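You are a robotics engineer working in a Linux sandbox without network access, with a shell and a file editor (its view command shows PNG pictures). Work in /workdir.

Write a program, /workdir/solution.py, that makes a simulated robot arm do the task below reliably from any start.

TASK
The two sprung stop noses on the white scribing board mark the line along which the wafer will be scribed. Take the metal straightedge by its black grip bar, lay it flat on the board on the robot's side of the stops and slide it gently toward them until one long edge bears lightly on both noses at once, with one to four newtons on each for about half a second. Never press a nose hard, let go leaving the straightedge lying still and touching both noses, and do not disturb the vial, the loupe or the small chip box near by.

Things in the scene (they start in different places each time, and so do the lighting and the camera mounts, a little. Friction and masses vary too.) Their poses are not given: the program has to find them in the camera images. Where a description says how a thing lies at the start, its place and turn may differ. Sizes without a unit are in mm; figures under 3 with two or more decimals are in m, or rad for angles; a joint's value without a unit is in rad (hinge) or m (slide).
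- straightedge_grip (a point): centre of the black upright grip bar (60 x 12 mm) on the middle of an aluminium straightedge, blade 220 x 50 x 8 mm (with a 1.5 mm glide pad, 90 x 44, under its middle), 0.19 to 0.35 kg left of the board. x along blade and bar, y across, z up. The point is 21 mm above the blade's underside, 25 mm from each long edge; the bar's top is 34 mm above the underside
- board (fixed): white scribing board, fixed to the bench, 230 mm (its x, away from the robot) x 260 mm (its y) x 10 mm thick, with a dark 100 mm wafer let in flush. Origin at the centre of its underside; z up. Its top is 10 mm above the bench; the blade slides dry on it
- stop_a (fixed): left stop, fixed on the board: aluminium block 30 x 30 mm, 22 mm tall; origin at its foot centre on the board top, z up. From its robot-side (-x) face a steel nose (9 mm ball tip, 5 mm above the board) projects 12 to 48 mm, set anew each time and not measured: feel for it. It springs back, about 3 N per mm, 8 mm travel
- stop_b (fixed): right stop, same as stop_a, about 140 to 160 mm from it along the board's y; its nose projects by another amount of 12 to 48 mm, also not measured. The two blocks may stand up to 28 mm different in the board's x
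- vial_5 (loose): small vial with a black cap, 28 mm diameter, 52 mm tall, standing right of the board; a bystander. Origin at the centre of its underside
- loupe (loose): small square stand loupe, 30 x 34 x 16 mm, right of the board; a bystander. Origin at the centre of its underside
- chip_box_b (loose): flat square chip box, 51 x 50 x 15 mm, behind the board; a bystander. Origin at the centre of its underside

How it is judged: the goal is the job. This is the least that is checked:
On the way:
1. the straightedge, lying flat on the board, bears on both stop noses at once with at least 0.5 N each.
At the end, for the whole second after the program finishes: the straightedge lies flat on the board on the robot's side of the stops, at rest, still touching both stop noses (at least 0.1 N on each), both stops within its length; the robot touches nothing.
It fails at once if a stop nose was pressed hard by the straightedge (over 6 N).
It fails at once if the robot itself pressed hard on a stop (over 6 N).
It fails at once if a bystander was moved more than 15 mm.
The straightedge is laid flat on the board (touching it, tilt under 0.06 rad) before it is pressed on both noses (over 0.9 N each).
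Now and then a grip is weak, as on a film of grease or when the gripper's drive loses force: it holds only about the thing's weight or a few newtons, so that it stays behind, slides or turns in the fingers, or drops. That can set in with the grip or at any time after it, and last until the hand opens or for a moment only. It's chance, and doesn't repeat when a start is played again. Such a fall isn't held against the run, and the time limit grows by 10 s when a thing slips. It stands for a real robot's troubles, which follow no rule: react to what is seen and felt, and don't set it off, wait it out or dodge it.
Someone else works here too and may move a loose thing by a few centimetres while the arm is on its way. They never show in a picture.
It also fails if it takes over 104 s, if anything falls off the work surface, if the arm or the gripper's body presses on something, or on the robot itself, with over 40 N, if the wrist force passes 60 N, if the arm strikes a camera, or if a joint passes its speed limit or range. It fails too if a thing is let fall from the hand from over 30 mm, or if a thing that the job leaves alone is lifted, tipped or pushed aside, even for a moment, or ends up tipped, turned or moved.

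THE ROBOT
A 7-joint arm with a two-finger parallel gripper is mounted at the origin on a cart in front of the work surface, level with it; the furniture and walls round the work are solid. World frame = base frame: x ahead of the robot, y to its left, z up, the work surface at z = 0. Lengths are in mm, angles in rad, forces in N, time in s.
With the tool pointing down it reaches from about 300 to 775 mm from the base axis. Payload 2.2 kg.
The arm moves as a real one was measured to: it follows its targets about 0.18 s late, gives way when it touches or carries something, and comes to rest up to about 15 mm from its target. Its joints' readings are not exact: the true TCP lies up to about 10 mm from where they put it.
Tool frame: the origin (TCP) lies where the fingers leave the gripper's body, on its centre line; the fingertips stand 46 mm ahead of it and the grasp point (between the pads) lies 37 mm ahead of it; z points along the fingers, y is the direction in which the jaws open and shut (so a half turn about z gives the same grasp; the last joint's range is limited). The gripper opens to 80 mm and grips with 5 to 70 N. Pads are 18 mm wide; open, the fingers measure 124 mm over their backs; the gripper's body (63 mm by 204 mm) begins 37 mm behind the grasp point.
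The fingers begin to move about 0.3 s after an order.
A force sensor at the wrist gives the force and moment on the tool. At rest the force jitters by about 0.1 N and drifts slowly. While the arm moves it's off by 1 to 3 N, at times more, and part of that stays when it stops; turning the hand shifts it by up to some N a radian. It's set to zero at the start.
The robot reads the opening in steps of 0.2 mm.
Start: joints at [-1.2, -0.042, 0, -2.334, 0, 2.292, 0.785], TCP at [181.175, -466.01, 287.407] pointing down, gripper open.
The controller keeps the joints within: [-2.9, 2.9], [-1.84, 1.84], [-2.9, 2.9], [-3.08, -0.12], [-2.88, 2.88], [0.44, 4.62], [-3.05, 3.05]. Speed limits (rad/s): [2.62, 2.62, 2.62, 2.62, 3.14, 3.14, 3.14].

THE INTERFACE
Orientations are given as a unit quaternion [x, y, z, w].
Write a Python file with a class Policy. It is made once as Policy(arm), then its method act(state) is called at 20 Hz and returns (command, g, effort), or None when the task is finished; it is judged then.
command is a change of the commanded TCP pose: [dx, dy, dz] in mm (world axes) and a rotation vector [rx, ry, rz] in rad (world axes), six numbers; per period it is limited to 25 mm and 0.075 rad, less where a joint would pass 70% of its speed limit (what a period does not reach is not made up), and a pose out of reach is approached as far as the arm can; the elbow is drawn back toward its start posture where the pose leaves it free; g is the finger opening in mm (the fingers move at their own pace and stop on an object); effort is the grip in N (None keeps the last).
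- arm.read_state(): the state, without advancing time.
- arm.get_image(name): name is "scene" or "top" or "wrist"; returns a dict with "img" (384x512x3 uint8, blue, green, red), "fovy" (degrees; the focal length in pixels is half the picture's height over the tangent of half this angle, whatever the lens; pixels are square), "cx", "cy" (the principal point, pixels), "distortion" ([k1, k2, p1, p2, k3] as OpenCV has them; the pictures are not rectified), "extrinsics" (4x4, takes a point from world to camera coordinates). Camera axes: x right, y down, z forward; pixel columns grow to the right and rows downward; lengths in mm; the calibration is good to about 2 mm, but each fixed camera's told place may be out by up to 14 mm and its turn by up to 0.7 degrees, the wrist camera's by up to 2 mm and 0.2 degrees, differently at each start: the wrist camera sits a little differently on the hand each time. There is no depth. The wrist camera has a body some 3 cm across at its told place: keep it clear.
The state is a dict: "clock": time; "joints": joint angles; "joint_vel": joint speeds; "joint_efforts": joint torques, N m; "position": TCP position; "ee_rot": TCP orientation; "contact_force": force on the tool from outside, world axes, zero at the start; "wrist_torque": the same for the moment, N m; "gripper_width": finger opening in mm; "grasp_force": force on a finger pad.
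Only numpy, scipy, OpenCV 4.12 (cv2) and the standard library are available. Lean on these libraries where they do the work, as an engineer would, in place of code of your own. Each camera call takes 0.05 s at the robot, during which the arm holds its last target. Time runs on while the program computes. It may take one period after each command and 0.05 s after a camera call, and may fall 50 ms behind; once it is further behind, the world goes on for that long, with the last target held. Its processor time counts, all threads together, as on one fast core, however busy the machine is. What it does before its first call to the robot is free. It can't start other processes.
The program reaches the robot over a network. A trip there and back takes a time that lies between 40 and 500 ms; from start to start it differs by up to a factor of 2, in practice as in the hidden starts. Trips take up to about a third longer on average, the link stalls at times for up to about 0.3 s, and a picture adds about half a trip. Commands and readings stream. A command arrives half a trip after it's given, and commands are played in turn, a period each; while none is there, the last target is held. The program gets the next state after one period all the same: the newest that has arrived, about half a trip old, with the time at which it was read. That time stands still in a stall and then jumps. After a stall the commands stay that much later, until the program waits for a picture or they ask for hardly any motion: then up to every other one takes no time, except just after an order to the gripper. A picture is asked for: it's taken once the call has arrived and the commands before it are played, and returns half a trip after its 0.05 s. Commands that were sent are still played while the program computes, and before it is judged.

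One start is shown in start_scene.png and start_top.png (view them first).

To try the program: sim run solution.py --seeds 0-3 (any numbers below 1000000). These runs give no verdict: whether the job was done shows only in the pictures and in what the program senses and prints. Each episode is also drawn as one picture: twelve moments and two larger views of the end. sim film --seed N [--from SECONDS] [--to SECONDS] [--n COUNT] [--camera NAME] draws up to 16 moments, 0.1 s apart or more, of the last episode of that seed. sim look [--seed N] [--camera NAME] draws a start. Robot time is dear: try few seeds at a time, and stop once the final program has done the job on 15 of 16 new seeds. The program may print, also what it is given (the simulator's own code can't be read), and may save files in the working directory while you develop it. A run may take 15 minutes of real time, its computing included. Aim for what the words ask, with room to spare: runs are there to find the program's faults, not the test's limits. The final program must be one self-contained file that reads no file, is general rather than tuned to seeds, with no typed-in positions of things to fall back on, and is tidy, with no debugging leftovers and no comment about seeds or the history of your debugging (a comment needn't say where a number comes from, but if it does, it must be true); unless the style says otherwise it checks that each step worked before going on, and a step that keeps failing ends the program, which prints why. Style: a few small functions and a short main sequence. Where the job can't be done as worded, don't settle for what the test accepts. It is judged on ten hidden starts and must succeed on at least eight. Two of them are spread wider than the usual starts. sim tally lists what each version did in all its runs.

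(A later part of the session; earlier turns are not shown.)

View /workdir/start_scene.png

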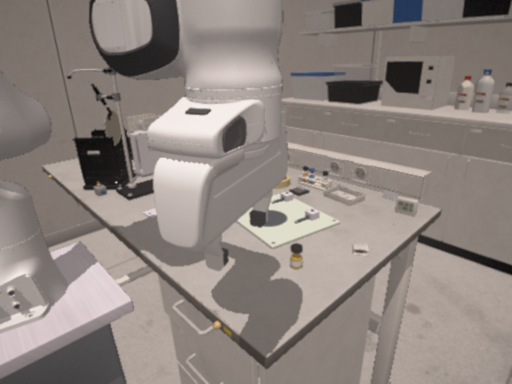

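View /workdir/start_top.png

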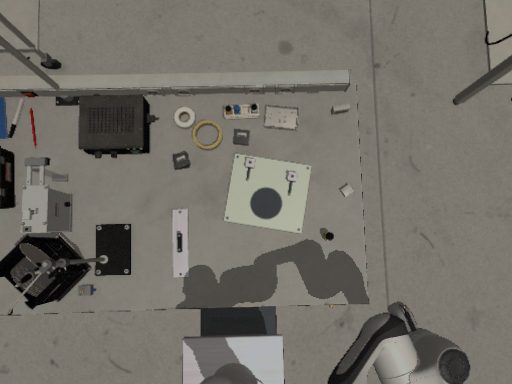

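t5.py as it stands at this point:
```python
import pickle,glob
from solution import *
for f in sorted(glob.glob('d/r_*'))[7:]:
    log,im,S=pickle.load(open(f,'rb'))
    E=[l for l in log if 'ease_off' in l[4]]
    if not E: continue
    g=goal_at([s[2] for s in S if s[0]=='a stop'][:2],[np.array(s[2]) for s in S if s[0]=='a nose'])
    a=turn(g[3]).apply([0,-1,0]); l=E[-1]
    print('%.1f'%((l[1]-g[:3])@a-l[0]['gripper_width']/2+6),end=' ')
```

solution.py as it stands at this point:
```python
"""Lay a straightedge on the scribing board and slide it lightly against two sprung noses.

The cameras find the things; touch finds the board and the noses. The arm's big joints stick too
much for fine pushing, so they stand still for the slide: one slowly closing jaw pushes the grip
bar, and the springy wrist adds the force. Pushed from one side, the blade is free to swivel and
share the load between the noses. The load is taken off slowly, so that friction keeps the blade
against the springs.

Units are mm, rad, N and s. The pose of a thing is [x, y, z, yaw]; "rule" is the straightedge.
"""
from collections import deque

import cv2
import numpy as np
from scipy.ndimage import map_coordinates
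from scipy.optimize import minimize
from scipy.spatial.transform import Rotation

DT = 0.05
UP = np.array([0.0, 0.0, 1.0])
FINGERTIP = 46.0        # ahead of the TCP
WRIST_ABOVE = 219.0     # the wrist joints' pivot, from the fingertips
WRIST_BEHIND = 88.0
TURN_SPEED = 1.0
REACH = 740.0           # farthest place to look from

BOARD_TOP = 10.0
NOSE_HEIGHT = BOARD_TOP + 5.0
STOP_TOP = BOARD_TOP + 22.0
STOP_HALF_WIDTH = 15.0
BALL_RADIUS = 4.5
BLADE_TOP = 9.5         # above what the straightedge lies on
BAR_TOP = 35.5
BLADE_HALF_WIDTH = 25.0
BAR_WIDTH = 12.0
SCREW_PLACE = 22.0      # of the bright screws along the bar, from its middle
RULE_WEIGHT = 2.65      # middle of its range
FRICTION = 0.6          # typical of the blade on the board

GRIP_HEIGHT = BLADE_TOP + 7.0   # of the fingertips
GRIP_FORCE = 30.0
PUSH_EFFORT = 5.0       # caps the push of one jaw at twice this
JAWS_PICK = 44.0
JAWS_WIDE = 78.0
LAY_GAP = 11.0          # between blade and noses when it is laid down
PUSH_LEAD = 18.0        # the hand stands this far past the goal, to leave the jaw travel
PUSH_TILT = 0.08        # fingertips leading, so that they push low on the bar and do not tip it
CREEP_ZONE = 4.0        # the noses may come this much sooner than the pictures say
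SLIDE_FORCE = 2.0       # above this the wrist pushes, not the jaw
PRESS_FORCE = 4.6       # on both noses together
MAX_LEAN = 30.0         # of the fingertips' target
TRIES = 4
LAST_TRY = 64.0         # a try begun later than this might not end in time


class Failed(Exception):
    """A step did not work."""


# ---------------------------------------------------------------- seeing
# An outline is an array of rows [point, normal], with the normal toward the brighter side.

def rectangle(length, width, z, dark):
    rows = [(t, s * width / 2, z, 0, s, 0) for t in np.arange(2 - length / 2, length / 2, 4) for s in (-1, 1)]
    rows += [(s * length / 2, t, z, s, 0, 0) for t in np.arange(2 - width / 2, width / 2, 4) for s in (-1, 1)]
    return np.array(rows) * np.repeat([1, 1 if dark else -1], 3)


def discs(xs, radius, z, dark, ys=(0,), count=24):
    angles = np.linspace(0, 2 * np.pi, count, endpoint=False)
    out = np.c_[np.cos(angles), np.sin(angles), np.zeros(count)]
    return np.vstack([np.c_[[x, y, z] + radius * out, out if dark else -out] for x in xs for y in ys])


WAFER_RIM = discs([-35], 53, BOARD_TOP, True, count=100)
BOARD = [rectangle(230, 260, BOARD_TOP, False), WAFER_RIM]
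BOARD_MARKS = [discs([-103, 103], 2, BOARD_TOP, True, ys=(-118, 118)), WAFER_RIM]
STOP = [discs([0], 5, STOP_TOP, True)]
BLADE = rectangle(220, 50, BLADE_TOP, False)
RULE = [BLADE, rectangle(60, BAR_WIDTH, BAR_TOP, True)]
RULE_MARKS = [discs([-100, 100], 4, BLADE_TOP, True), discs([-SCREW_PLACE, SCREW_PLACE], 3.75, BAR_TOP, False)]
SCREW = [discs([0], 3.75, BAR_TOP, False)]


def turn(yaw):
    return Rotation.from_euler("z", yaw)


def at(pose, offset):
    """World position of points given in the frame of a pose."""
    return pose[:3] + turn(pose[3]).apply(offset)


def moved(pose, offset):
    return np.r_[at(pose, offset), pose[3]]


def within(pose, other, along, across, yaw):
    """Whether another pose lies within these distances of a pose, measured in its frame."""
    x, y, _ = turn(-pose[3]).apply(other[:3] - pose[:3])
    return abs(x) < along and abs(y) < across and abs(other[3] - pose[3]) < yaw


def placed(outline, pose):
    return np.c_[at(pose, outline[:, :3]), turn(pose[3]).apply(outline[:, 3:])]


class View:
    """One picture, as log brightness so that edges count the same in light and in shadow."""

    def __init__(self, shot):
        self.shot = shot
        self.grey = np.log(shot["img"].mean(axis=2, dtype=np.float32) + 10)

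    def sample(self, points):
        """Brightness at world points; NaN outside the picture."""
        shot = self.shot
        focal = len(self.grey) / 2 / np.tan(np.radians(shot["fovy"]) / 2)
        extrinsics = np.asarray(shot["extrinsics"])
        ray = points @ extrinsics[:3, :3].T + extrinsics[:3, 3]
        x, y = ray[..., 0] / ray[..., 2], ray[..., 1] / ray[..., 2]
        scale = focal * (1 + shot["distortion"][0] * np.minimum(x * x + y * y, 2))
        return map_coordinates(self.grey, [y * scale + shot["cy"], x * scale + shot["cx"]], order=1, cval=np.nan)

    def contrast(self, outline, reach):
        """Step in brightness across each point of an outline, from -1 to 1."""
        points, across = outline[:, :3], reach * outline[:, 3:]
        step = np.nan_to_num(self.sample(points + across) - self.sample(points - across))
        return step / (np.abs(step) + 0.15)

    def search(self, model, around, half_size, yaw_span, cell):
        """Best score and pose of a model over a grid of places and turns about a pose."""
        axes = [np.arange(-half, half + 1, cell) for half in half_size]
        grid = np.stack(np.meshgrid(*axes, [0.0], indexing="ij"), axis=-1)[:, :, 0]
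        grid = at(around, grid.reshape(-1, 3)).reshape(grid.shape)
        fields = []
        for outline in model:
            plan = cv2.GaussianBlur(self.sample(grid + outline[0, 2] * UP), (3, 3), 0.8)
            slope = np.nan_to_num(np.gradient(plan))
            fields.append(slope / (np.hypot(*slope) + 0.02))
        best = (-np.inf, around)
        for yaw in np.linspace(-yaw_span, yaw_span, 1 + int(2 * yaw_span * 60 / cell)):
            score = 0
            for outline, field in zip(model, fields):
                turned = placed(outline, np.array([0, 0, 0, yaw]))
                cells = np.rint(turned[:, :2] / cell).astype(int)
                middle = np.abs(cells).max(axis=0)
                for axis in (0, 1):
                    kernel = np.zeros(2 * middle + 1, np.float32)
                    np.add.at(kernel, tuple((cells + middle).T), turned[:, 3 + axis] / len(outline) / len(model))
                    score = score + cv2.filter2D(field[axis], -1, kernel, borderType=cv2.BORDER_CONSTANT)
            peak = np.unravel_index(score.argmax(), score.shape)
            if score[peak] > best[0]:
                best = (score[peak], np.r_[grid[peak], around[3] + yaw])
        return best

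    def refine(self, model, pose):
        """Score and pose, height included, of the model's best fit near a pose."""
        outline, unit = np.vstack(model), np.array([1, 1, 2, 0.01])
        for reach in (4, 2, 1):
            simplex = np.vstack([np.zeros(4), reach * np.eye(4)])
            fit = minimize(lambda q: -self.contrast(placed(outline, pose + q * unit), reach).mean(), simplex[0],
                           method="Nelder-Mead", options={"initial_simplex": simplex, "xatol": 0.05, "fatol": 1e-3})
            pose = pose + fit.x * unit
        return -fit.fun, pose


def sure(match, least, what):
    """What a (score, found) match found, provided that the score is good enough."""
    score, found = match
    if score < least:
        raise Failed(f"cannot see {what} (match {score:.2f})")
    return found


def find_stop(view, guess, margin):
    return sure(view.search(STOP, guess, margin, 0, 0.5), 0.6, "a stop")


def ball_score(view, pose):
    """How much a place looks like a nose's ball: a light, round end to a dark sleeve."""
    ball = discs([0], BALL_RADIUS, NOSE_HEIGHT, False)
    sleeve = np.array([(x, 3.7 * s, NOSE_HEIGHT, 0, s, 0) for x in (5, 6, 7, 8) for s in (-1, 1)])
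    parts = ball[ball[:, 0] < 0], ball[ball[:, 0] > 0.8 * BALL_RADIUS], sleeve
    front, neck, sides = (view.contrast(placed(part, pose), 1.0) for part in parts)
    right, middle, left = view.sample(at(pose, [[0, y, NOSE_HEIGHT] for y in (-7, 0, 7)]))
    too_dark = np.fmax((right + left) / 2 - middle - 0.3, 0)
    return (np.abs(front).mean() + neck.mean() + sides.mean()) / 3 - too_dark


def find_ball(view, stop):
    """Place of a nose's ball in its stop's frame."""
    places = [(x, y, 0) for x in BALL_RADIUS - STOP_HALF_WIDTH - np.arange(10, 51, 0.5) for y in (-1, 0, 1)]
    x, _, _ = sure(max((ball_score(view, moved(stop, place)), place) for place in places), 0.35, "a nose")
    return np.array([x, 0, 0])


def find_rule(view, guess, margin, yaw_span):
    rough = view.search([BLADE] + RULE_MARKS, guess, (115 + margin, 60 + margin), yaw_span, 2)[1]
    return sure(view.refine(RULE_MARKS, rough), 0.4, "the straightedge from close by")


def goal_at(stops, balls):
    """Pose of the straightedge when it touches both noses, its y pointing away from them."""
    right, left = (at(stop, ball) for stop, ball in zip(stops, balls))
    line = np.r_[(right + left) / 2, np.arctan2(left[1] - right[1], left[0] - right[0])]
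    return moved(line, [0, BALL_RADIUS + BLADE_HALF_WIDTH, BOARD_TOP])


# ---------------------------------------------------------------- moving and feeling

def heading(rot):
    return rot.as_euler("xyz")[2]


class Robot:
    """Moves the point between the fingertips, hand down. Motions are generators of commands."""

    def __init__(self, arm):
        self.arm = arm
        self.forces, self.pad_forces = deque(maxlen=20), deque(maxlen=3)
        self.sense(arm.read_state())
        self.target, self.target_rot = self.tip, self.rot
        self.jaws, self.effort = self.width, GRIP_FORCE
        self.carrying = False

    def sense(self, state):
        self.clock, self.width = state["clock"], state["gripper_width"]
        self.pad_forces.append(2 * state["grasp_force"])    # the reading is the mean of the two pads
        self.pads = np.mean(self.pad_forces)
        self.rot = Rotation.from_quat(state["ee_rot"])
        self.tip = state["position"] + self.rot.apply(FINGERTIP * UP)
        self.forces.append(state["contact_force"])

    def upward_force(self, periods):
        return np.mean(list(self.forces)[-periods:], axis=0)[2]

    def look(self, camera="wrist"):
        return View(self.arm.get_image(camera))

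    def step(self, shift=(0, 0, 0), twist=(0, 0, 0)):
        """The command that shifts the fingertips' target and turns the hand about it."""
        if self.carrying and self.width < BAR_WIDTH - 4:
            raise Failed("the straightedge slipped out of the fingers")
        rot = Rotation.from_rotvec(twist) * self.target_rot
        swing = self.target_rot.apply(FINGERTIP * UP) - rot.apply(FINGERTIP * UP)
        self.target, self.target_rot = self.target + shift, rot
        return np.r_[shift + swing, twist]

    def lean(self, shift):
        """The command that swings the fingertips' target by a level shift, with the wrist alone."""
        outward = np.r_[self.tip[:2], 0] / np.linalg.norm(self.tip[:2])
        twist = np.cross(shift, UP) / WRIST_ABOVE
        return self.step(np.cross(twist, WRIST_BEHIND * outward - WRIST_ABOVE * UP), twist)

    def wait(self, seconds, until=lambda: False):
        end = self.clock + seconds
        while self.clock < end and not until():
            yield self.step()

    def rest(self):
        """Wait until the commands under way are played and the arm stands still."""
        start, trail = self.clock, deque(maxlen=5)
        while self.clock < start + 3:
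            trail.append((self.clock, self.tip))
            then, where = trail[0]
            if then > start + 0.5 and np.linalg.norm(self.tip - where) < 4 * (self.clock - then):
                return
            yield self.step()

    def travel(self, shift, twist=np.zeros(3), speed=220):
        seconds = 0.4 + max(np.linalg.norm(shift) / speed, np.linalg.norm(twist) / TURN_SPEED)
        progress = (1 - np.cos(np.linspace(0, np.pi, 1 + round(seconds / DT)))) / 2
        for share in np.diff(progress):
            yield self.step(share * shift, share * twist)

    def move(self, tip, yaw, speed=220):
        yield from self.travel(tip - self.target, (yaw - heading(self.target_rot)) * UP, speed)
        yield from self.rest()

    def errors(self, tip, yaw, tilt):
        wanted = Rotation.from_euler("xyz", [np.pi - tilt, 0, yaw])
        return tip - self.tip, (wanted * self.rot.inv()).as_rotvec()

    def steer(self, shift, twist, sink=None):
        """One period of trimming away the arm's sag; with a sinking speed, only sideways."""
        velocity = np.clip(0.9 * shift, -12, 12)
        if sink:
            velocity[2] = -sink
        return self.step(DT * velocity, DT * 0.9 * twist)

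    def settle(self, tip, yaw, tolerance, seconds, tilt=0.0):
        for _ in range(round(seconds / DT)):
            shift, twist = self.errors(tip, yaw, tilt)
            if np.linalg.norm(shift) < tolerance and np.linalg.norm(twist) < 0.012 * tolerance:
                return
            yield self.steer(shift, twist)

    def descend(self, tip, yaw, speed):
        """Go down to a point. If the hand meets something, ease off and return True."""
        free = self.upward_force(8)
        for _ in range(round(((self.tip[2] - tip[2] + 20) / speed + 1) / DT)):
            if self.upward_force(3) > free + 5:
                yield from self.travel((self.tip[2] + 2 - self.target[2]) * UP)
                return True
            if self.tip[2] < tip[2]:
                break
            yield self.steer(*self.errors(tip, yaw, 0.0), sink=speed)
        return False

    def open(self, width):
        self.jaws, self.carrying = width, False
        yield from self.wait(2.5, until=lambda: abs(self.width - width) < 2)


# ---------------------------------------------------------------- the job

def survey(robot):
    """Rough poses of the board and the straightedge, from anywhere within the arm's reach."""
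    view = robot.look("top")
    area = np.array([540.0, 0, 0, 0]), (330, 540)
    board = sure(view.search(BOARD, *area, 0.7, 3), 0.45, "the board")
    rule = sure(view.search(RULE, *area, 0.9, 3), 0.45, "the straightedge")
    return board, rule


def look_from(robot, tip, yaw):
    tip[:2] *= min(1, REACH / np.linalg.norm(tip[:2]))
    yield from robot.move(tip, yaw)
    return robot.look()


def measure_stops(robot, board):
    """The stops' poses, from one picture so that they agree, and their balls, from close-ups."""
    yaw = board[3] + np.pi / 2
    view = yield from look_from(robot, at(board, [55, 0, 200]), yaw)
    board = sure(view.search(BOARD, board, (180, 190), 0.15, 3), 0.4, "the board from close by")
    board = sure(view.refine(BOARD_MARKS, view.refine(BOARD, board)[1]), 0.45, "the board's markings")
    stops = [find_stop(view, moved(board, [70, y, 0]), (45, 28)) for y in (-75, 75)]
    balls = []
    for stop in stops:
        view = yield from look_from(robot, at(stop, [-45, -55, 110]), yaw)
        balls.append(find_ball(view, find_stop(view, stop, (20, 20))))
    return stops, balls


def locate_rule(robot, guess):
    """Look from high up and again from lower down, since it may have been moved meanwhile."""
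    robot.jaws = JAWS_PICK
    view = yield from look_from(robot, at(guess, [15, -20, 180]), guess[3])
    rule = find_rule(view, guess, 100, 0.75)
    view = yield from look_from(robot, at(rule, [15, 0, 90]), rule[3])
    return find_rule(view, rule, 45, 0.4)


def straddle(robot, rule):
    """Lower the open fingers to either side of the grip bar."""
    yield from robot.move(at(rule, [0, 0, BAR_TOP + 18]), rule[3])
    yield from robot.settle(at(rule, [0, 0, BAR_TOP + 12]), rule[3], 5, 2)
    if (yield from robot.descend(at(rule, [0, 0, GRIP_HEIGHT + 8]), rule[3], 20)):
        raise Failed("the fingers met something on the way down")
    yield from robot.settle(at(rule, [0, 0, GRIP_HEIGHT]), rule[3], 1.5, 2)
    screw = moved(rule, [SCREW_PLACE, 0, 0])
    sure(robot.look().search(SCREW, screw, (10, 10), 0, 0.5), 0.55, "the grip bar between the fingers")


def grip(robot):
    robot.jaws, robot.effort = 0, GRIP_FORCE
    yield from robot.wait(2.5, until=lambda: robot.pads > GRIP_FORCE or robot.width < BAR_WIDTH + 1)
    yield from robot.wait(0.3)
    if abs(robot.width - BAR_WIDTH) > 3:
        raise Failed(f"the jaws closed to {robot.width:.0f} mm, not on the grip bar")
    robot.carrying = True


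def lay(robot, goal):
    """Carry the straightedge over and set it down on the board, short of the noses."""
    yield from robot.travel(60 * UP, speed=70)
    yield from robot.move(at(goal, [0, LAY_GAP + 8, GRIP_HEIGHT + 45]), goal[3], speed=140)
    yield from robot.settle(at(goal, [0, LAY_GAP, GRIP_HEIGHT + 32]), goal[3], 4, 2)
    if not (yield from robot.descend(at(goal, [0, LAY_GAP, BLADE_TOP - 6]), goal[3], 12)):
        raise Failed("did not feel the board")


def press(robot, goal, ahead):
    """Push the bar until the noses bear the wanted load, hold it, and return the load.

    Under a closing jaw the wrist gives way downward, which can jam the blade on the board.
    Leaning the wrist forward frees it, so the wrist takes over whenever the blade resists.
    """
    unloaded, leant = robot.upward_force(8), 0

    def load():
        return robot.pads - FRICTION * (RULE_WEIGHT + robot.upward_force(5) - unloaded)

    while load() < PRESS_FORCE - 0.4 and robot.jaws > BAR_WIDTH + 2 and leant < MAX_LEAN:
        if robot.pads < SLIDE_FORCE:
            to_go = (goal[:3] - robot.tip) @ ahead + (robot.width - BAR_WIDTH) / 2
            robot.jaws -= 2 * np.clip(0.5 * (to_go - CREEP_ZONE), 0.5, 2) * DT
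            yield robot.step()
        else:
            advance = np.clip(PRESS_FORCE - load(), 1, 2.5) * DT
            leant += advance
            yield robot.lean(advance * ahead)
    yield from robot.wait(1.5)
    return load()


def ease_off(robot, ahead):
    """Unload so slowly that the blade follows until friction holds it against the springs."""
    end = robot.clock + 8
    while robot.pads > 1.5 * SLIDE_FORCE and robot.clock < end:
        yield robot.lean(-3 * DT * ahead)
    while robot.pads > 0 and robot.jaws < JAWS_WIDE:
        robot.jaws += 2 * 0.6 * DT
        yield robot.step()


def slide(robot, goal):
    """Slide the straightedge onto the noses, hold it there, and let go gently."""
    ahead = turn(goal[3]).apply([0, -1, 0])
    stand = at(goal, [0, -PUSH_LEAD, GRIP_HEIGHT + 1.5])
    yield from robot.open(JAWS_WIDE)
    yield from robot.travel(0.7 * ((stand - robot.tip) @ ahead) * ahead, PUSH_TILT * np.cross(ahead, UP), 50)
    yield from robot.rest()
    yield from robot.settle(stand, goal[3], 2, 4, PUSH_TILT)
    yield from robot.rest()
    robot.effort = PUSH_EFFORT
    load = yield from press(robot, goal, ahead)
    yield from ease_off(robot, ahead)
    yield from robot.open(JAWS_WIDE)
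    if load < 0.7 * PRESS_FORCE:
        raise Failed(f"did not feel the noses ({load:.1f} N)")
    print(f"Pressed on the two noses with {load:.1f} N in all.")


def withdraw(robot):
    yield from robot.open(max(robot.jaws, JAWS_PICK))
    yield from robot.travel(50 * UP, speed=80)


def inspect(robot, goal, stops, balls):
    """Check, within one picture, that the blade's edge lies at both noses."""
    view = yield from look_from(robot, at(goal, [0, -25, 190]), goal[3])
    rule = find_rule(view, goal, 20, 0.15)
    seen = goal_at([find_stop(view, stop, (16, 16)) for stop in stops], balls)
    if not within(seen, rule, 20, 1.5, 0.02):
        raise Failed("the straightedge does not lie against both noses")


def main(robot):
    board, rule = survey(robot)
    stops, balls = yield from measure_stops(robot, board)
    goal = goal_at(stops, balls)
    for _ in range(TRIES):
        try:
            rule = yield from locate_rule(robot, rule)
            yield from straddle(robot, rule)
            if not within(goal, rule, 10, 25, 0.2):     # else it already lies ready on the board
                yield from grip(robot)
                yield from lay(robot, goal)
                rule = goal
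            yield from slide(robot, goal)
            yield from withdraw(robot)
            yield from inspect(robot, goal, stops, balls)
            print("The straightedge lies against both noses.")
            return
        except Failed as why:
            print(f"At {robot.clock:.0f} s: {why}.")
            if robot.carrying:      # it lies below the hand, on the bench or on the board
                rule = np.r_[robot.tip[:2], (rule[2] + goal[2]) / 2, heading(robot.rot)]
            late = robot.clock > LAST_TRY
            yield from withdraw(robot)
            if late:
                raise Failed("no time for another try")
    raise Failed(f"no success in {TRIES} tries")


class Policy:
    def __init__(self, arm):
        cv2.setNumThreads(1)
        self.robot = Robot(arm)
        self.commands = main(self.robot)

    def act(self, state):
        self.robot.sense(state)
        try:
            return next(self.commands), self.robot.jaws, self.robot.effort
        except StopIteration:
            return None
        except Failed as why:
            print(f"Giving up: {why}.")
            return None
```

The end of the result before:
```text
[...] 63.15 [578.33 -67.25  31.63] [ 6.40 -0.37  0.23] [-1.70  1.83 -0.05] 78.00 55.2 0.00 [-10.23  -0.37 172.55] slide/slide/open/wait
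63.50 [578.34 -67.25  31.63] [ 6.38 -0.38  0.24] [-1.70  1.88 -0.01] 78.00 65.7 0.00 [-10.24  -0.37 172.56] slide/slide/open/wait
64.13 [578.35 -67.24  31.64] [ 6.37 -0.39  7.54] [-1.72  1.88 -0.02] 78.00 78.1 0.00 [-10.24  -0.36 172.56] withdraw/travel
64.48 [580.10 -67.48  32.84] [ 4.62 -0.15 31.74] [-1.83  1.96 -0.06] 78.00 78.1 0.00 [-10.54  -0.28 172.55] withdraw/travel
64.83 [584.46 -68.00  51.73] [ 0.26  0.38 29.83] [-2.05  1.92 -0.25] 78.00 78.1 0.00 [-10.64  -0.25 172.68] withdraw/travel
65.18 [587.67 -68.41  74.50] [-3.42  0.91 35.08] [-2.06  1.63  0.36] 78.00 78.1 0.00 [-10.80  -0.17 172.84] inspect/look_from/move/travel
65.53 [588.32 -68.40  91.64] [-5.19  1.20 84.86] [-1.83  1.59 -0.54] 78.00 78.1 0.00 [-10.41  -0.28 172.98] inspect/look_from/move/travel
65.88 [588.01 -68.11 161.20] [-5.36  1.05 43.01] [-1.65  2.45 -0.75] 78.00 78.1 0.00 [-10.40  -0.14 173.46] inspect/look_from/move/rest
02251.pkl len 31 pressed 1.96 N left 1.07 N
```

```bash
cd /workdir; cat > tilt.py <<'E'
import pickle,glob,sys
from solution import *
for f in sorted(glob.glob('d/r_*'))[-int(sys.argv[1]):]:
    log,im,S=pickle.load(open(f,'rb'))
    g=goal_at([s[2] for s in S if s[0]=='a stop'][:2],[np.array(s[2]) for s in S if s[0]=='a nose']); out=[]
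    for i in im[-4:-1]:
        v=View(i[1]); s=v.search(SCREW,moved(g,[22,5,0]),(14,20),0,.25)[1]
        E=BLADE[(BLADE[:,4]!=0)&(BLADE[:,0]>20)&(BLADE[:,0]<75)]; E=E[E[:,1]>0]
        b=max((np.abs(v.contrast(placed(E,moved(s+[0,0,0,a],[-22,y,0])),.4).mean()),y) for y in np.arange(-3,3,.1) for a in np.arange(-.04,.04,.004))
        out.append(b[1])
    P=[l for l in log if 'press' in l[4] or 'ease' in l[4]]; F=np.array([2*l[0]['grasp_force'] for l in P]); Z=np.array([l[0]['contact_force'][2] for l in P]); Z-=Z[:8].mean()
    h=[k for k,l in enumerate(P) if 'wait' in l[4]]
    print('roll pressed %.3f after %.3f'%((out[1]-out[0])/26,(out[2]-out[0])/26),'hold F %.1f Fz %.1f'%(F[h[-1]],Z[h[-8:]].mean()),'peak F %.1f'%F.max(),'press %.0fs'%(P[h[-1]][0]['clock']-P[0][0]['clock']))
E
sim run dev.py --seeds 1-2|grep -v drawn; sim run dev.py --seeds 8|grep -v drawn; python3 nose.py 4; python3 tilt.py 5
```

```text
seed 1: ran (72.86 s, 1.66 s of it while the program computed)
  peaks (forces smoothed over 0.04 s; joint_speed as a share of its limit): {'wrist_N': 7.56, 'joint_speed': 0.54}
  printed:
    offset [281.941 -21.132 -14.066  -1.895]
    Pressed on the two noses with 4.4 N in all.
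    offset [-2.696 -0.04  -1.146 -0.004]
    The straightedge lies against both noses.
    scores [0.81, 0.71, 0.78, 0.81, 0.9, 0.81, 0.77, 0.75, 0.78, 0.75, 0.85, 0.85, 0.96, 0.85, 0.89, 0.79] leant 11.8 jaws min 47.5 pad max 6.7
seed 2: ran (67.91 s, 1.62 s of it while the program computed)
  peaks (forces smoothed over 0.04 s; joint_speed as a share of its limit): {'wrist_N': 6.68, 'joint_speed': 0.49}; upsets: ['straightedge was moved 19 mm at 10.7 s']
  printed:
    offset [219.366  64.372 -12.816  -1.269]
    Pressed on the two noses with 4.4 N in all.
    offset [-2.992  0.016  0.05  -0.002]
    The straightedge lies against both noses.
    scores [0.89, 0.76, 0.88, 0.83, 0.89, 0.84, 0.87, 0.8, 0.9, 0.8, 0.88, 0.87, 0.97, 0.89, 0.93, 0.88] leant 10.9 jaws min 51.5 pad max 6.3
2 run
seed 8: ran (83.77 s, 2.36 s of it while the program computed)
  peaks (forces smoothed over 0.04 s; joint_speed as a share of its limit): {'wrist_N': 6.71, 'joint_speed': 0.49}; upsets: ['straightedge was moved 16 mm at 11.0 s']
  printed:
    offset [247.462 110.355 -13.355  -1.675]
    At 22 s: the straightedge slipped out of the fingers.
    offset [247.967 110.508 -13.569  -1.674]
    Pressed on the two noses with 4.4 N in all.
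    offset [-1.987 -0.43  -0.085 -0.005]
    The straightedge lies against both noses.
    scores [0.82, 0.76, 0.81, 0.8, 0.92, 0.89, 0.88, 0.81, 0.89, 0.8, 0.89, 0.88, 0.97, 0.89, 0.89, 0.97, 0.89, 0.92, 0.9] leant 10.9 jaws min 47.4 pad max 6.0
1 run
02251.pkl len 31 pressed 1.96 N left 1.07 N
69692.pkl len 32 pressed 2.36 N left 0.52 N
72285.pkl len 39 pressed 2.59 N left 0.76 N
38709.pkl len 21 pressed 2.30 N left 0.76 N
roll pressed 0.004 after -0.012 hold F 8.8 Fz 4.6 peak F 9.1 press 18s
roll pressed 0.027 after 0.008 hold F 6.2 Fz 0.4 peak F 6.9 press 21s
roll pressed 0.027 after 0.000 hold F 6.3 Fz 0.4 peak F 6.3 press 19s
roll pressed 0.038 after 0.000 hold F 6.7 Fz 1.1 peak F 6.8 press 24s
roll pressed 0.027 after 0.012 hold F 6.0 Fz -0.0 peak F 6.4 press 23s
```

```bash
cd /workdir; python3 t5.py; echo; python3 - <<'E'
s=open('solution.py').read()
def rep(a,b):
    global s
    assert s.count(a)==1,a
    s=s.replace(a,b)
def block(a,b,new):
    global s
    i=s.index(a); j=s.index(b,i); s=s[:i]+new+s[j:]
block('def press','def ease_off','''def press(robot, goal, ahead):
    """Push the bar until the noses bear the wanted load, hold it, and return the load.

    Under a closing jaw the wrist gives way downward, which can jam the blade on the board.
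    Leaning the wrist forward frees it. Being soft, the wrist also adds the last of the load.
    """
    unloaded, leant = robot.upward_force(8), 0

    def bearing_down():
        return robot.upward_force(5) - unloaded

    def load():
        return robot.pads - FRICTION * (RULE_WEIGHT + bearing_down())

    while load() < PRESS_FORCE - 0.4 and robot.jaws > BAR_WIDTH + 2 and leant < MAX_LEAN:
        resisted = robot.pads > SLIDE_FORCE
        if resisted and (bearing_down() > 0.25 * robot.pads or load() > 0.6 * PRESS_FORCE):
            advance = np.clip(PRESS_FORCE - load(), 1.5, 2.5) * DT
            leant += advance
            yield robot.lean(advance * ahead)
        else:
            to_go = (goal[:3] - robot.tip) @ ahead + (robot.width - BAR_WIDTH) / 2
            speed = CREEP if resisted else np.clip(0.5 * (to_go - CREEP_ZONE), CREEP, 2)
            robot.jaws -= 2 * speed * DT
            yield robot.step()
    yield from robot.wait(1.5)
    return load()


''')
rep('SLIDE_FORCE = 2.0       # above this the wrist pushes, not the jaw','CREEP = 0.55            # the jaw\'s speed near the noses\nSLIDE_FORCE = 2.0       # a blade that slides freely takes less than this')
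rep('robot.jaws += 2 * 0.6 * DT','robot.jaws += 2 * CREEP * DT')
rep('CREEP_ZONE = 4.0','CREEP_ZONE = 3.0')
open('solution.py','w').write(s)
E
cat solution.py wrap.txt > dev.py; sim run dev.py --seeds 1|grep -v drawn; sim run dev.py --seeds 109-110|grep -v drawn; python3 nose.py 3; python3 tilt.py 3; python3 t5.py
```

```text
-1.6 -0.9 -2.5 -0.3 0.6 -1.7 -2.2 -0.9 -2.1 -3.1 -3.1 -0.6 -0.7 -2.2 0.1 -0.3 
seed 1: ran (71.52 s, 1.46 s of it while the program computed)
  peaks (forces smoothed over 0.04 s; joint_speed as a share of its limit): {'wrist_N': 8.02, 'joint_speed': 0.54}
  printed:
    offset [281.939 -19.821 -14.153  -1.893]
    Pressed on the two noses with 4.5 N in all.
    offset [-3.027 -0.049 -1.216  0.002]
    The straightedge lies against both noses.
    scores [0.81, 0.71, 0.78, 0.81, 0.9, 0.8, 0.77, 0.75, 0.78, 0.75, 0.85, 0.85, 0.96, 0.85, 0.88, 0.79] leant 10.9 jaws min 46.3 pad max 7.0
1 run
seed 109: ran (64.78 s, 1.63 s of it while the program computed)
  peaks (forces smoothed over 0.04 s; joint_speed as a share of its limit): {'wrist_N': 7.77, 'joint_speed': 0.52}
  printed:
    offset [327.527 -24.873 -12.867  -1.371]
    Pressed on the two noses with 4.2 N in all.
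    offset [-2.078 -0.377  0.36  -0.004]
    The straightedge lies against both noses.
    scores [0.87, 0.83, 0.75, 0.72, 0.92, 0.88, 0.9, 0.81, 0.89, 0.8, 0.89, 0.88, 0.96, 0.89, 0.92, 0.89] leant 10.0 jaws min 51.6 pad max 7.1
seed 110: ran (67.52 s, 1.69 s of it while the program computed)
  peaks (forces smoothed over 0.04 s; joint_speed as a share of its limit): {'wrist_N': 7.65, 'joint_speed': 0.52}
  printed:
    offset [290.54   51.002 -13.866  -1.612]
    Pressed on the two noses with 4.6 N in all.
    offset [-3.349 -0.711 -0.735 -0.004]
    The straightedge lies against both noses.
    scores [0.9, 0.79, 0.85, 0.85, 0.91, 0.84, 0.81, 0.84, 0.83, 0.83, 0.89, 0.88, 0.96, 0.89, 0.91, 0.84] leant 12.8 jaws min 54.1 pad max 6.7
2 run
21110.pkl len 39 pressed 2.35 N left 0.70 N
73648.pkl len 48 pressed 1.65 N left 0.94 N
74799.pkl len 31 pressed 1.72 N left 0.71 N
roll pressed 0.004 after -0.015 hold F 7.0 Fz 1.6 peak F 7.2 press 22s
roll pressed 0.000 after 0.000 hold F 6.2 Fz 0.7 peak F 7.1 press 18s
roll pressed 0.000 after -0.015 hold F 6.7 Fz 0.8 peak F 7.0 press 20s
-1.6 -0.9 -2.5 -0.3 0.6 -1.7 -2.2 -0.9 -2.1 -3.1 -3.1 -0.6 -0.7 -2.2 0.1 -0.3 -0.2 -2.0 -0.4
```

```bash
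cd /workdir; sed -i 's/^PUSH_EFFORT = 5.0 .*/PUSH_EFFORT = 5.0       # the weakest the jaws can be set to/' solution.py; sed -n 1,58p solution.py; sed -n '/^def lay/,$p' solution.py; python3 -m pyflakes solution.py 2>&1 | head -3; sim run solution.py --seeds 200-207 | grep -v drawn
```

```text
"""Lay a straightedge on the scribing board and slide it lightly against two sprung noses.

The cameras find the things; touch finds the board and the noses. The arm's big joints stick too
much for fine pushing, so they stand still for the slide: one slowly closing jaw pushes the grip
bar, and the springy wrist adds the force. Pushed from one side, the blade is free to swivel and
share the load between the noses. The load is taken off slowly, so that friction keeps the blade
against the springs.

Units are mm, rad, N and s. The pose of a thing is [x, y, z, yaw]; "rule" is the straightedge.
"""
from collections import deque

import cv2
import numpy as np
from scipy.ndimage import map_coordinates
from scipy.optimize import minimize
from scipy.spatial.transform import Rotation

DT = 0.05
UP = np.array([0.0, 0.0, 1.0])
FINGERTIP = 46.0        # ahead of the TCP
WRIST_ABOVE = 219.0     # the wrist joints' pivot, from the fingertips
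WRIST_BEHIND = 88.0
TURN_SPEED = 1.0
REACH = 740.0           # farthest place to look from

BOARD_TOP = 10.0
NOSE_HEIGHT = BOARD_TOP + 5.0
STOP_TOP = BOARD_TOP + 22.0
STOP_HALF_WIDTH = 15.0
BALL_RADIUS = 4.5
BLADE_TOP = 9.5         # above what the straightedge lies on
BAR_TOP = 35.5
BLADE_HALF_WIDTH = 25.0
BAR_WIDTH = 12.0
SCREW_PLACE = 22.0      # of the bright screws along the bar, from its middle
RULE_WEIGHT = 2.65      # middle of its range
FRICTION = 0.6          # typical of the blade on the board

GRIP_HEIGHT = BLADE_TOP + 7.0   # of the fingertips
GRIP_FORCE = 30.0
PUSH_EFFORT = 5.0       # the weakest the jaws can be set to
JAWS_PICK = 44.0
JAWS_WIDE = 78.0
LAY_GAP = 11.0          # between blade and noses when it is laid down
PUSH_LEAD = 18.0        # the hand stands this far past the goal, to leave the jaw travel
PUSH_TILT = 0.08        # fingertips leading, so that they push low on the bar and do not tip it
CREEP_ZONE = 3.0        # the noses may come this much sooner than the pictures say
CREEP = 0.55            # the jaw's speed near the noses
SLIDE_FORCE = 2.0       # a blade that slides freely takes less than this
PRESS_FORCE = 4.6       # on both noses together
MAX_LEAN = 30.0         # of the fingertips' target
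TRIES = 4
LAST_TRY = 64.0         # a try begun later than this might not end in time


class Failed(Exception):
    """A step did not work."""
def lay(robot, goal):
    """Carry the straightedge over and set it down on the board, short of the noses."""
    yield from robot.travel(60 * UP, speed=70)
    yield from robot.move(at(goal, [0, LAY_GAP + 8, GRIP_HEIGHT + 45]), goal[3], speed=140)
    yield from robot.settle(at(goal, [0, LAY_GAP, GRIP_HEIGHT + 32]), goal[3], 4, 2)
    if not (yield from robot.descend(at(goal, [0, LAY_GAP, BLADE_TOP - 6]), goal[3], 12)):
        raise Failed("did not feel the board")


def press(robot, goal, ahead):
    """Push the bar until the noses bear the wanted load, hold it, and return the load.

    Under a closing jaw the wrist gives way downward, which can jam the blade on the board.
    Leaning the wrist forward frees it. Being soft, the wrist also adds the last of the load.
    """
    unloaded, leant = robot.upward_force(8), 0

    def bearing_down():
        return robot.upward_force(5) - unloaded

    def load():
        return robot.pads - FRICTION * (RULE_WEIGHT + bearing_down())

    while load() < PRESS_FORCE - 0.4 and robot.jaws > BAR_WIDTH + 2 and leant < MAX_LEAN:
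        resisted = robot.pads > SLIDE_FORCE
        if resisted and (bearing_down() > 0.25 * robot.pads or load() > 0.6 * PRESS_FORCE):
            advance = np.clip(PRESS_FORCE - load(), 1.5, 2.5) * DT
            leant += advance
            yield robot.lean(advance * ahead)
        else:
            to_go = (goal[:3] - robot.tip) @ ahead + (robot.width - BAR_WIDTH) / 2
            speed = CREEP if resisted else np.clip(0.5 * (to_go - CREEP_ZONE), CREEP, 2)
            robot.jaws -= 2 * speed * DT
            yield robot.step()
    yield from robot.wait(1.5)
    return load()


def ease_off(robot, ahead):
    """Unload so slowly that the blade follows until friction holds it against the springs."""
    end = robot.clock + 8
    while robot.pads > 1.5 * SLIDE_FORCE and robot.clock < end:
        yield robot.lean(-3 * DT * ahead)
    while robot.pads > 0 and robot.jaws < JAWS_WIDE:
        robot.jaws += 2 * CREEP * DT
        yield robot.step()


def slide(robot, goal):
    """Slide the straightedge onto the noses, hold it there, and let go gently."""
    ahead = turn(goal[3]).apply([0, -1, 0])
    stand = at(goal, [0, -PUSH_LEAD, GRIP_HEIGHT + 1.5])
    yield from robot.open(JAWS_WIDE)
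    yield from robot.travel(0.7 * ((stand - robot.tip) @ ahead) * ahead, PUSH_TILT * np.cross(ahead, UP), 50)
    yield from robot.rest()
    yield from robot.settle(stand, goal[3], 2, 4, PUSH_TILT)
    yield from robot.rest()
    robot.effort = PUSH_EFFORT
    load = yield from press(robot, goal, ahead)
    yield from ease_off(robot, ahead)
    yield from robot.open(JAWS_WIDE)
    if load < 0.7 * PRESS_FORCE:
        raise Failed(f"did not feel the noses ({load:.1f} N)")
    print(f"Pressed on the two noses with {load:.1f} N in all.")


def withdraw(robot):
    yield from robot.open(max(robot.jaws, JAWS_PICK))
    yield from robot.travel(50 * UP, speed=80)


def inspect(robot, goal, stops, balls):
    """Check, within one picture, that the blade's edge lies at both noses."""
    view = yield from look_from(robot, at(goal, [0, -25, 190]), goal[3])
    rule = find_rule(view, goal, 20, 0.15)
    seen = goal_at([find_stop(view, stop, (16, 16)) for stop in stops], balls)
    if not within(seen, rule, 20, 1.5, 0.02):
        raise Failed("the straightedge does not lie against both noses")


def main(robot):
    board, rule = survey(robot)
    stops, balls = yield from measure_stops(robot, board)
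    goal = goal_at(stops, balls)
    for _ in range(TRIES):
        try:
            rule = yield from locate_rule(robot, rule)
            yield from straddle(robot, rule)
            if not within(goal, rule, 10, 25, 0.2):     # else it already lies ready on the board
                yield from grip(robot)
                yield from lay(robot, goal)
                rule = goal
            yield from slide(robot, goal)
            yield from withdraw(robot)
            yield from inspect(robot, goal, stops, balls)
            print("The straightedge lies against both noses.")
            return
        except Failed as why:
            print(f"At {robot.clock:.0f} s: {why}.")
            if robot.carrying:      # it lies below the hand, on the bench or on the board
                rule = np.r_[robot.tip[:2], (rule[2] + goal[2]) / 2, heading(robot.rot)]
            late = robot.clock > LAST_TRY
            yield from withdraw(robot)
            if late:
                raise Failed("no time for another try")
    raise Failed(f"no success in {TRIES} tries")


class Policy:
    def __init__(self, arm):
        cv2.setNumThreads(1)
        self.robot = Robot(arm)
        self.commands = main(self.robot)

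    def act(self, state):
        self.robot.sense(state)
        try:
            return next(self.commands), self.robot.jaws, self.robot.effort
        except StopIteration:
            return None
        except Failed as why:
            print(f"Giving up: {why}.")
            return None
seed 200: ran (71.95 s, 1.41 s of it while the program computed)
  peaks (forces smoothed over 0.04 s; joint_speed as a share of its limit): {'wrist_N': 8.06, 'joint_speed': 0.54}
  printed:
    Pressed on the two noses with 4.9 N in all.
    The straightedge lies against both noses.
seed 201: ran (65.94 s, 1.42 s of it while the program computed)
  peaks (forces smoothed over 0.04 s; joint_speed as a share of its limit): {'wrist_N': 7.05, 'joint_speed': 0.5}
  printed:
    Pressed on the two noses with 4.6 N in all.
    The straightedge lies against both noses.
seed 202: ran (70.41 s, 1.46 s of it while the program computed)
  peaks (forces smoothed over 0.04 s; joint_speed as a share of its limit): {'wrist_N': 7.1, 'joint_speed': 0.48}
  printed:
    Pressed on the two noses with 4.5 N in all.
    The straightedge lies against both noses.
seed 203: ran (69.76 s, 1.45 s of it while the program computed)
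  peaks (forces smoothed over 0.04 s; joint_speed as a share of its limit): {'wrist_N': 6.73, 'joint_speed': 0.39}; upsets: ['straightedge was moved 23 mm at 11.2 s']
  printed:
    Pressed on the two noses with 4.6 N in all.
    The straightedge lies against both noses.
seed 204: ran (69.1 s, 1.52 s of it while the program computed)
  peaks (forces smoothed over 0.04 s; joint_speed as a share of its limit): {'wrist_N': 6.98, 'joint_speed': 0.51}
  printed:
    Pressed on the two noses with 4.6 N in all.
    The straightedge lies against both noses.
seed 205: ran (71.83 s, 1.49 s of it while the program computed)
  peaks (forces smoothed over 0.04 s; joint_speed as a share of its limit): {'wrist_N': 6.89, 'joint_speed': 0.41}; upsets: ['straightedge was moved 21 mm at 10.8 s']
  printed:
    Pressed on the two noses with 4.6 N in all.
    The straightedge lies against both noses.
seed 206: ran (68.39 s, 1.51 s of it while the program computed)
  peaks (forces smoothed over 0.04 s; joint_speed as a share of its limit): {'wrist_N': 6.96, 'joint_speed': 0.5}; upsets: ['straightedge was moved 22 mm at 10.6 s']
  printed:
    Pressed on the two noses with 4.8 N in all.
    The straightedge lies against both noses.
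seed 207: ran (74.47 s, 1.51 s of it while the program computed)
  peaks (forces smoothed over 0.04 s; joint_speed as a share of its limit): {'wrist_N': 6.88, 'joint_speed': 0.48}; upsets: ['straightedge was moved 16 mm at 8.4 s']
  printed:
    Pressed on the two noses with 4.5 N in all.
    The straightedge lies against both noses.
8 run
```

```bash
cd /workdir; sim run solution.py --seeds 208-215 | grep -v drawn; sim tally | tail -6
python3 - <<'E'
import cv2,glob,numpy as np
I=[cv2.resize(cv2.imread(glob.glob(f'pics/film_*_{s}.png')[0])[695:1025,130:500],(500,446),interpolation=cv2.INTER_CUBIC) for s in range(200,216)]
cv2.imwrite('m.png',np.vstack([np.hstack(I[i:i+4]) for i in range(0,16,4)]))
E
```

View /workdir/m.png

```text
seed 208: ran (64.54 s, 1.57 s of it while the program computed)
  peaks (forces smoothed over 0.04 s; joint_speed as a share of its limit): {'wrist_N': 7.27, 'joint_speed': 0.51}
  printed:
    Pressed on the two noses with 4.4 N in all.
    The straightedge lies against both noses.
seed 209: ran (69.8 s, 1.53 s of it while the program computed)
  peaks (forces smoothed over 0.04 s; joint_speed as a share of its limit): {'wrist_N': 7.07, 'joint_speed': 0.49}
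  printed:
    Pressed on the two noses with 4.7 N in all.
    The straightedge lies against both noses.
seed 210: ran (67.38 s, 1.49 s of it while the program computed)
  peaks (forces smoothed over 0.04 s; joint_speed as a share of its limit): {'wrist_N': 7.1, 'joint_speed': 0.54}; upsets: ['straightedge was moved 23 mm at 10.9 s']
  printed:
    Pressed on the two noses with 4.6 N in all.
    The straightedge lies against both noses.
seed 211: ran (72.37 s, 1.5 s of it while the program computed)
  peaks (forces smoothed over 0.04 s; joint_speed as a share of its limit): {'wrist_N': 6.81, 'joint_speed': 0.56}; upsets: ['straightedge was moved 22 mm at 10.9 s']
  printed:
    Pressed on the two noses with 4.5 N in all.
    The straightedge lies against both noses.
seed 212: ran (72.29 s, 1.5 s of it while the program computed)
  peaks (forces smoothed over 0.04 s; joint_speed as a share of its limit): {'wrist_N': 7.43, 'joint_speed': 0.54}
  printed:
    Pressed on the two noses with 4.5 N in all.
    The straightedge lies against both noses.
seed 213: ran (66.68 s, 1.49 s of it while the program computed)
  peaks (forces smoothed over 0.04 s; joint_speed as a share of its limit): {'wrist_N': 6.75, 'joint_speed': 0.5}
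  printed:
    Pressed on the two noses with 4.4 N in all.
    The straightedge lies against both noses.
seed 214: ran (71.6 s, 1.52 s of it while the program computed)
  peaks (forces smoothed over 0.04 s; joint_speed as a share of its limit): {'wrist_N': 6.75, 'joint_speed': 0.55}; upsets: ['straightedge was moved 24 mm at 10.8 s']
  printed:
    Pressed on the two noses with 4.5 N in all.
    The straightedge lies against both noses.
seed 215: ran (75.18 s, 1.53 s of it while the program computed)
  peaks (forces smoothed over 0.04 s; joint_speed as a share of its limit): {'wrist_N': 6.31, 'joint_speed': 0.55}; upsets: ['straightedge was moved 25 mm at 10.9 s']
  printed:
    Pressed on the two noses with 4.5 N in all.
    The straightedge lies against both noses.
8 run
version 12, solution.py: 16 runs, on seeds 100-115; peak wrist force 15 N, highest fall 0 mm, largest shift of a thing to be left alone 0 mm
version 13, dev.py: 1 runs, on seeds 110; peak wrist force 10 N, highest fall 0 mm, largest shift of a thing to be left alone 0 mm
version 14, dev.py: 1 runs, on seeds 110; peak wrist force 11 N, highest fall 0 mm, largest shift of a thing to be left alone 0 mm
version 15, dev.py: 4 runs, on seeds 1-2,8,110; peak wrist force 8 N, highest fall 0 mm, largest shift of a thing to be left alone 0 mm
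version 16, dev.py: 3 runs, on seeds 1,109-110; peak wrist force 8 N, highest fall 0 mm, largest shift of a thing to be left alone 0 mm
version 17, solution.py as it stands: 16 runs, on seeds 200-215; peak wrist force 8 N, highest fall 0 mm, largest shift of a thing to be left alone 0 mm
```

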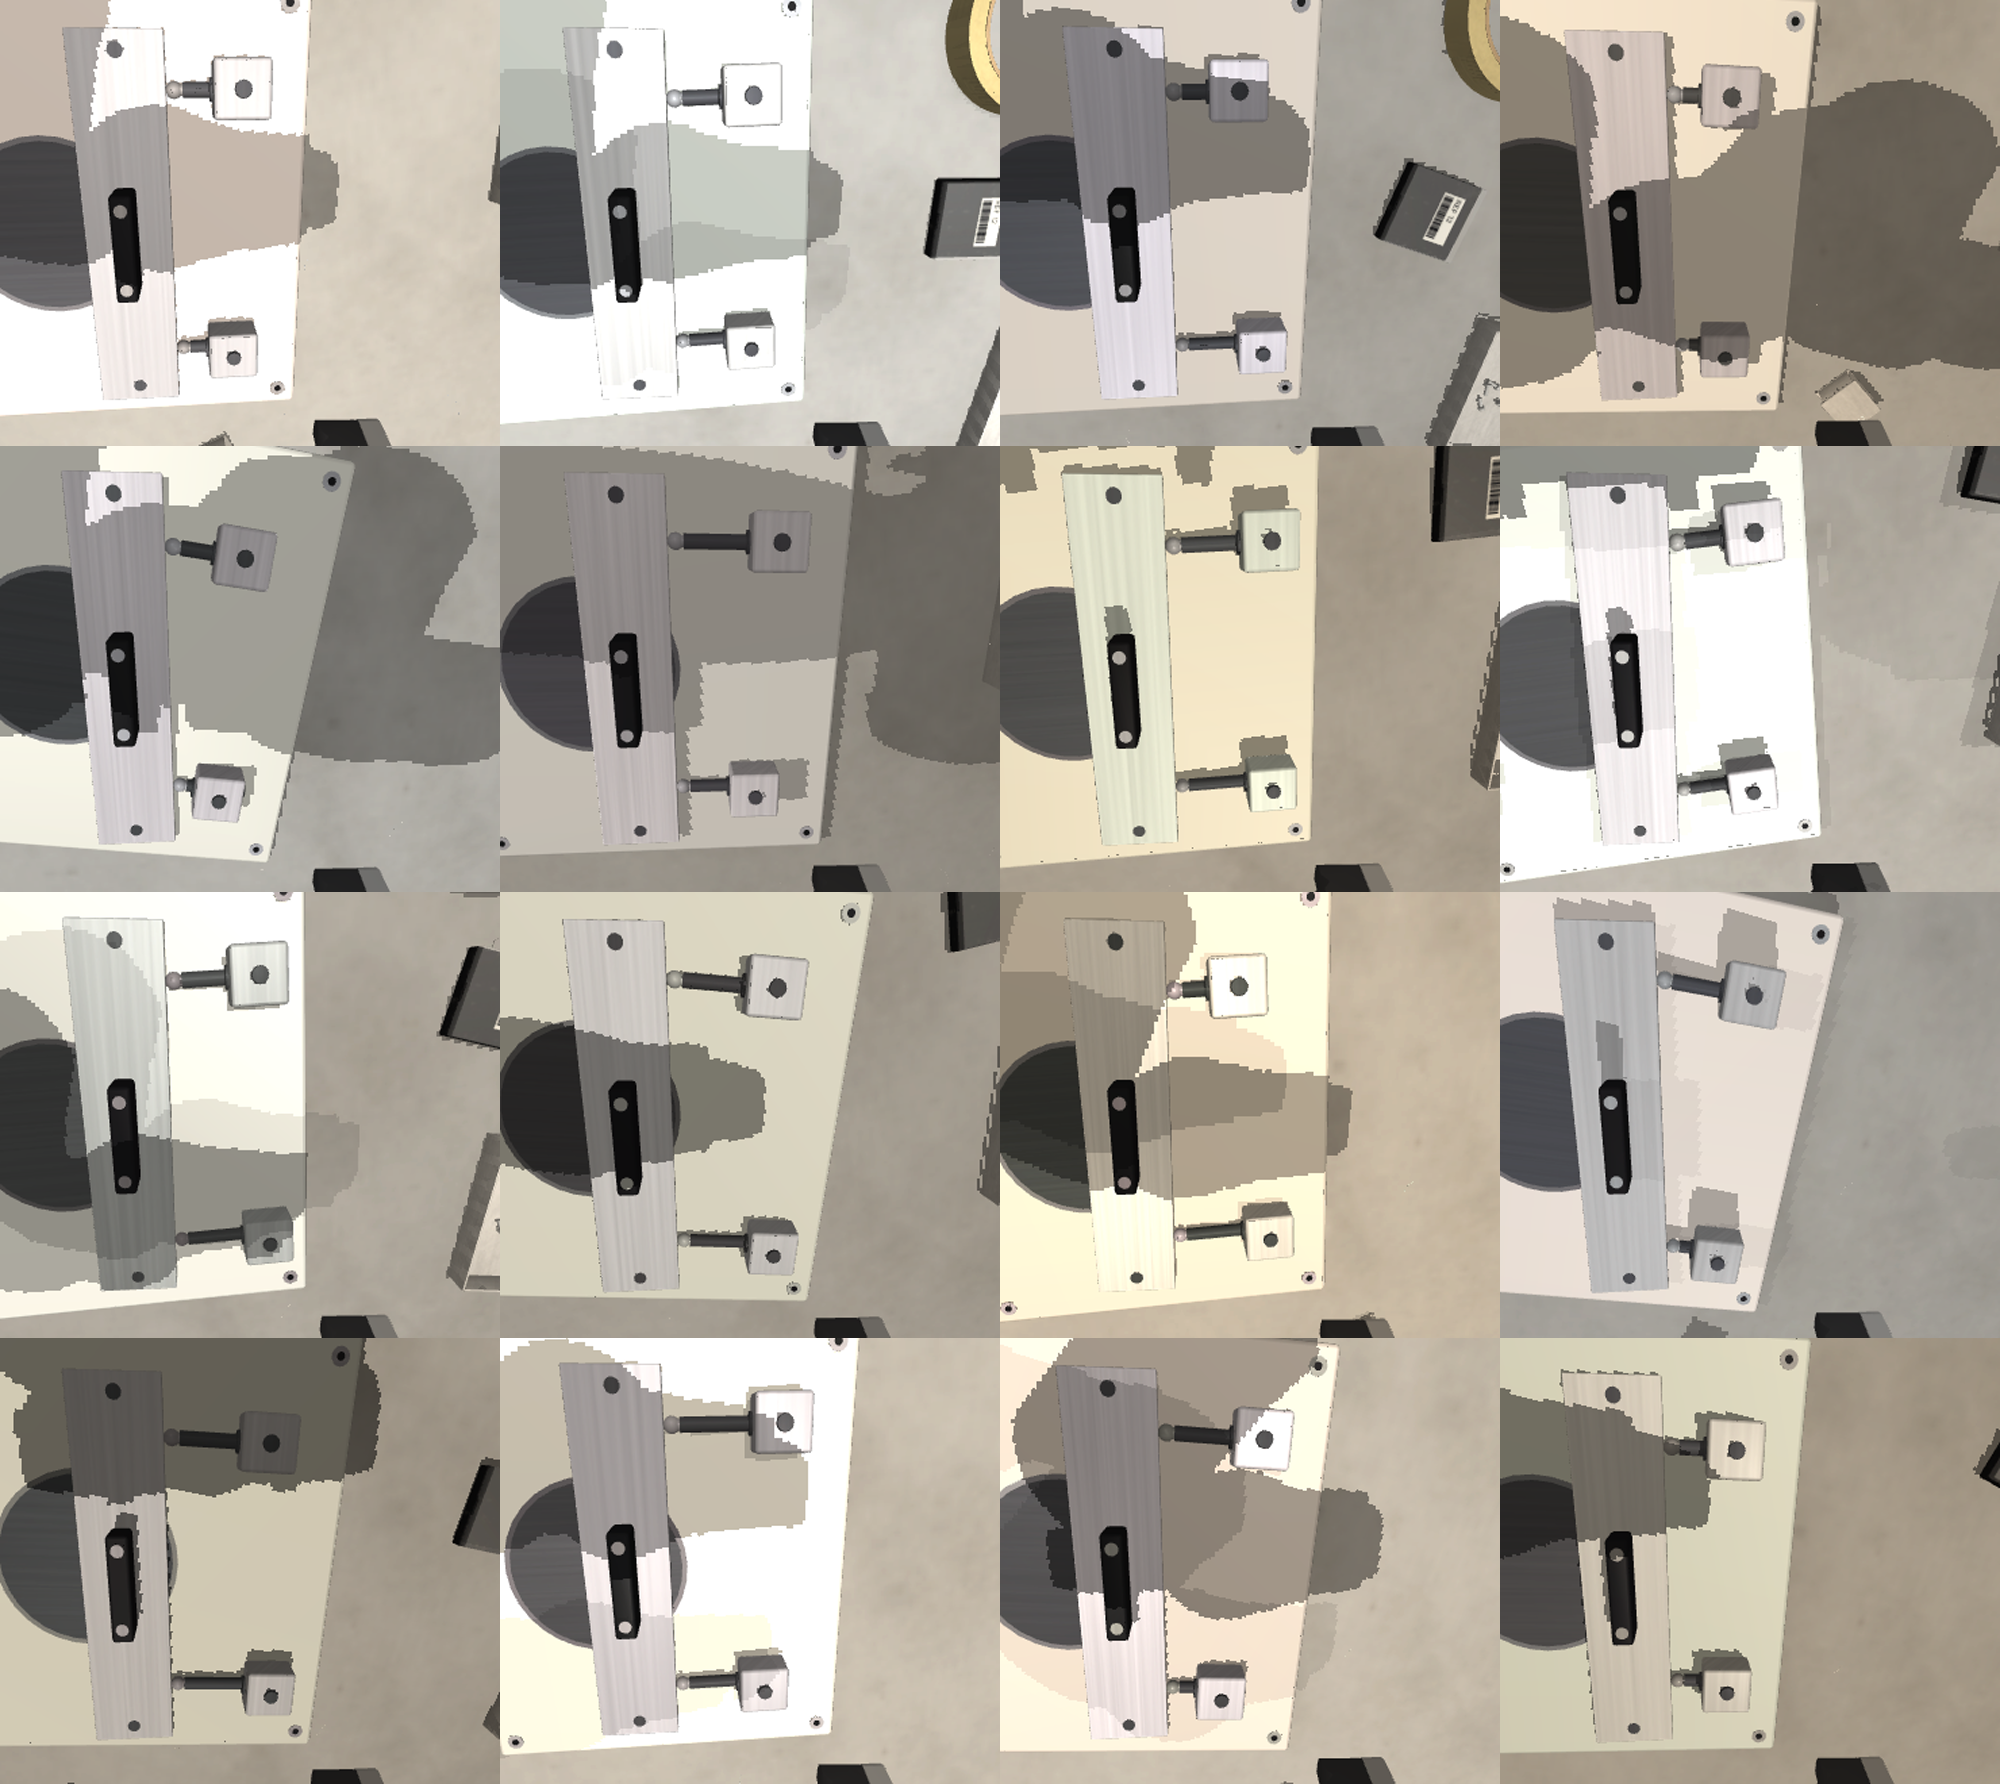

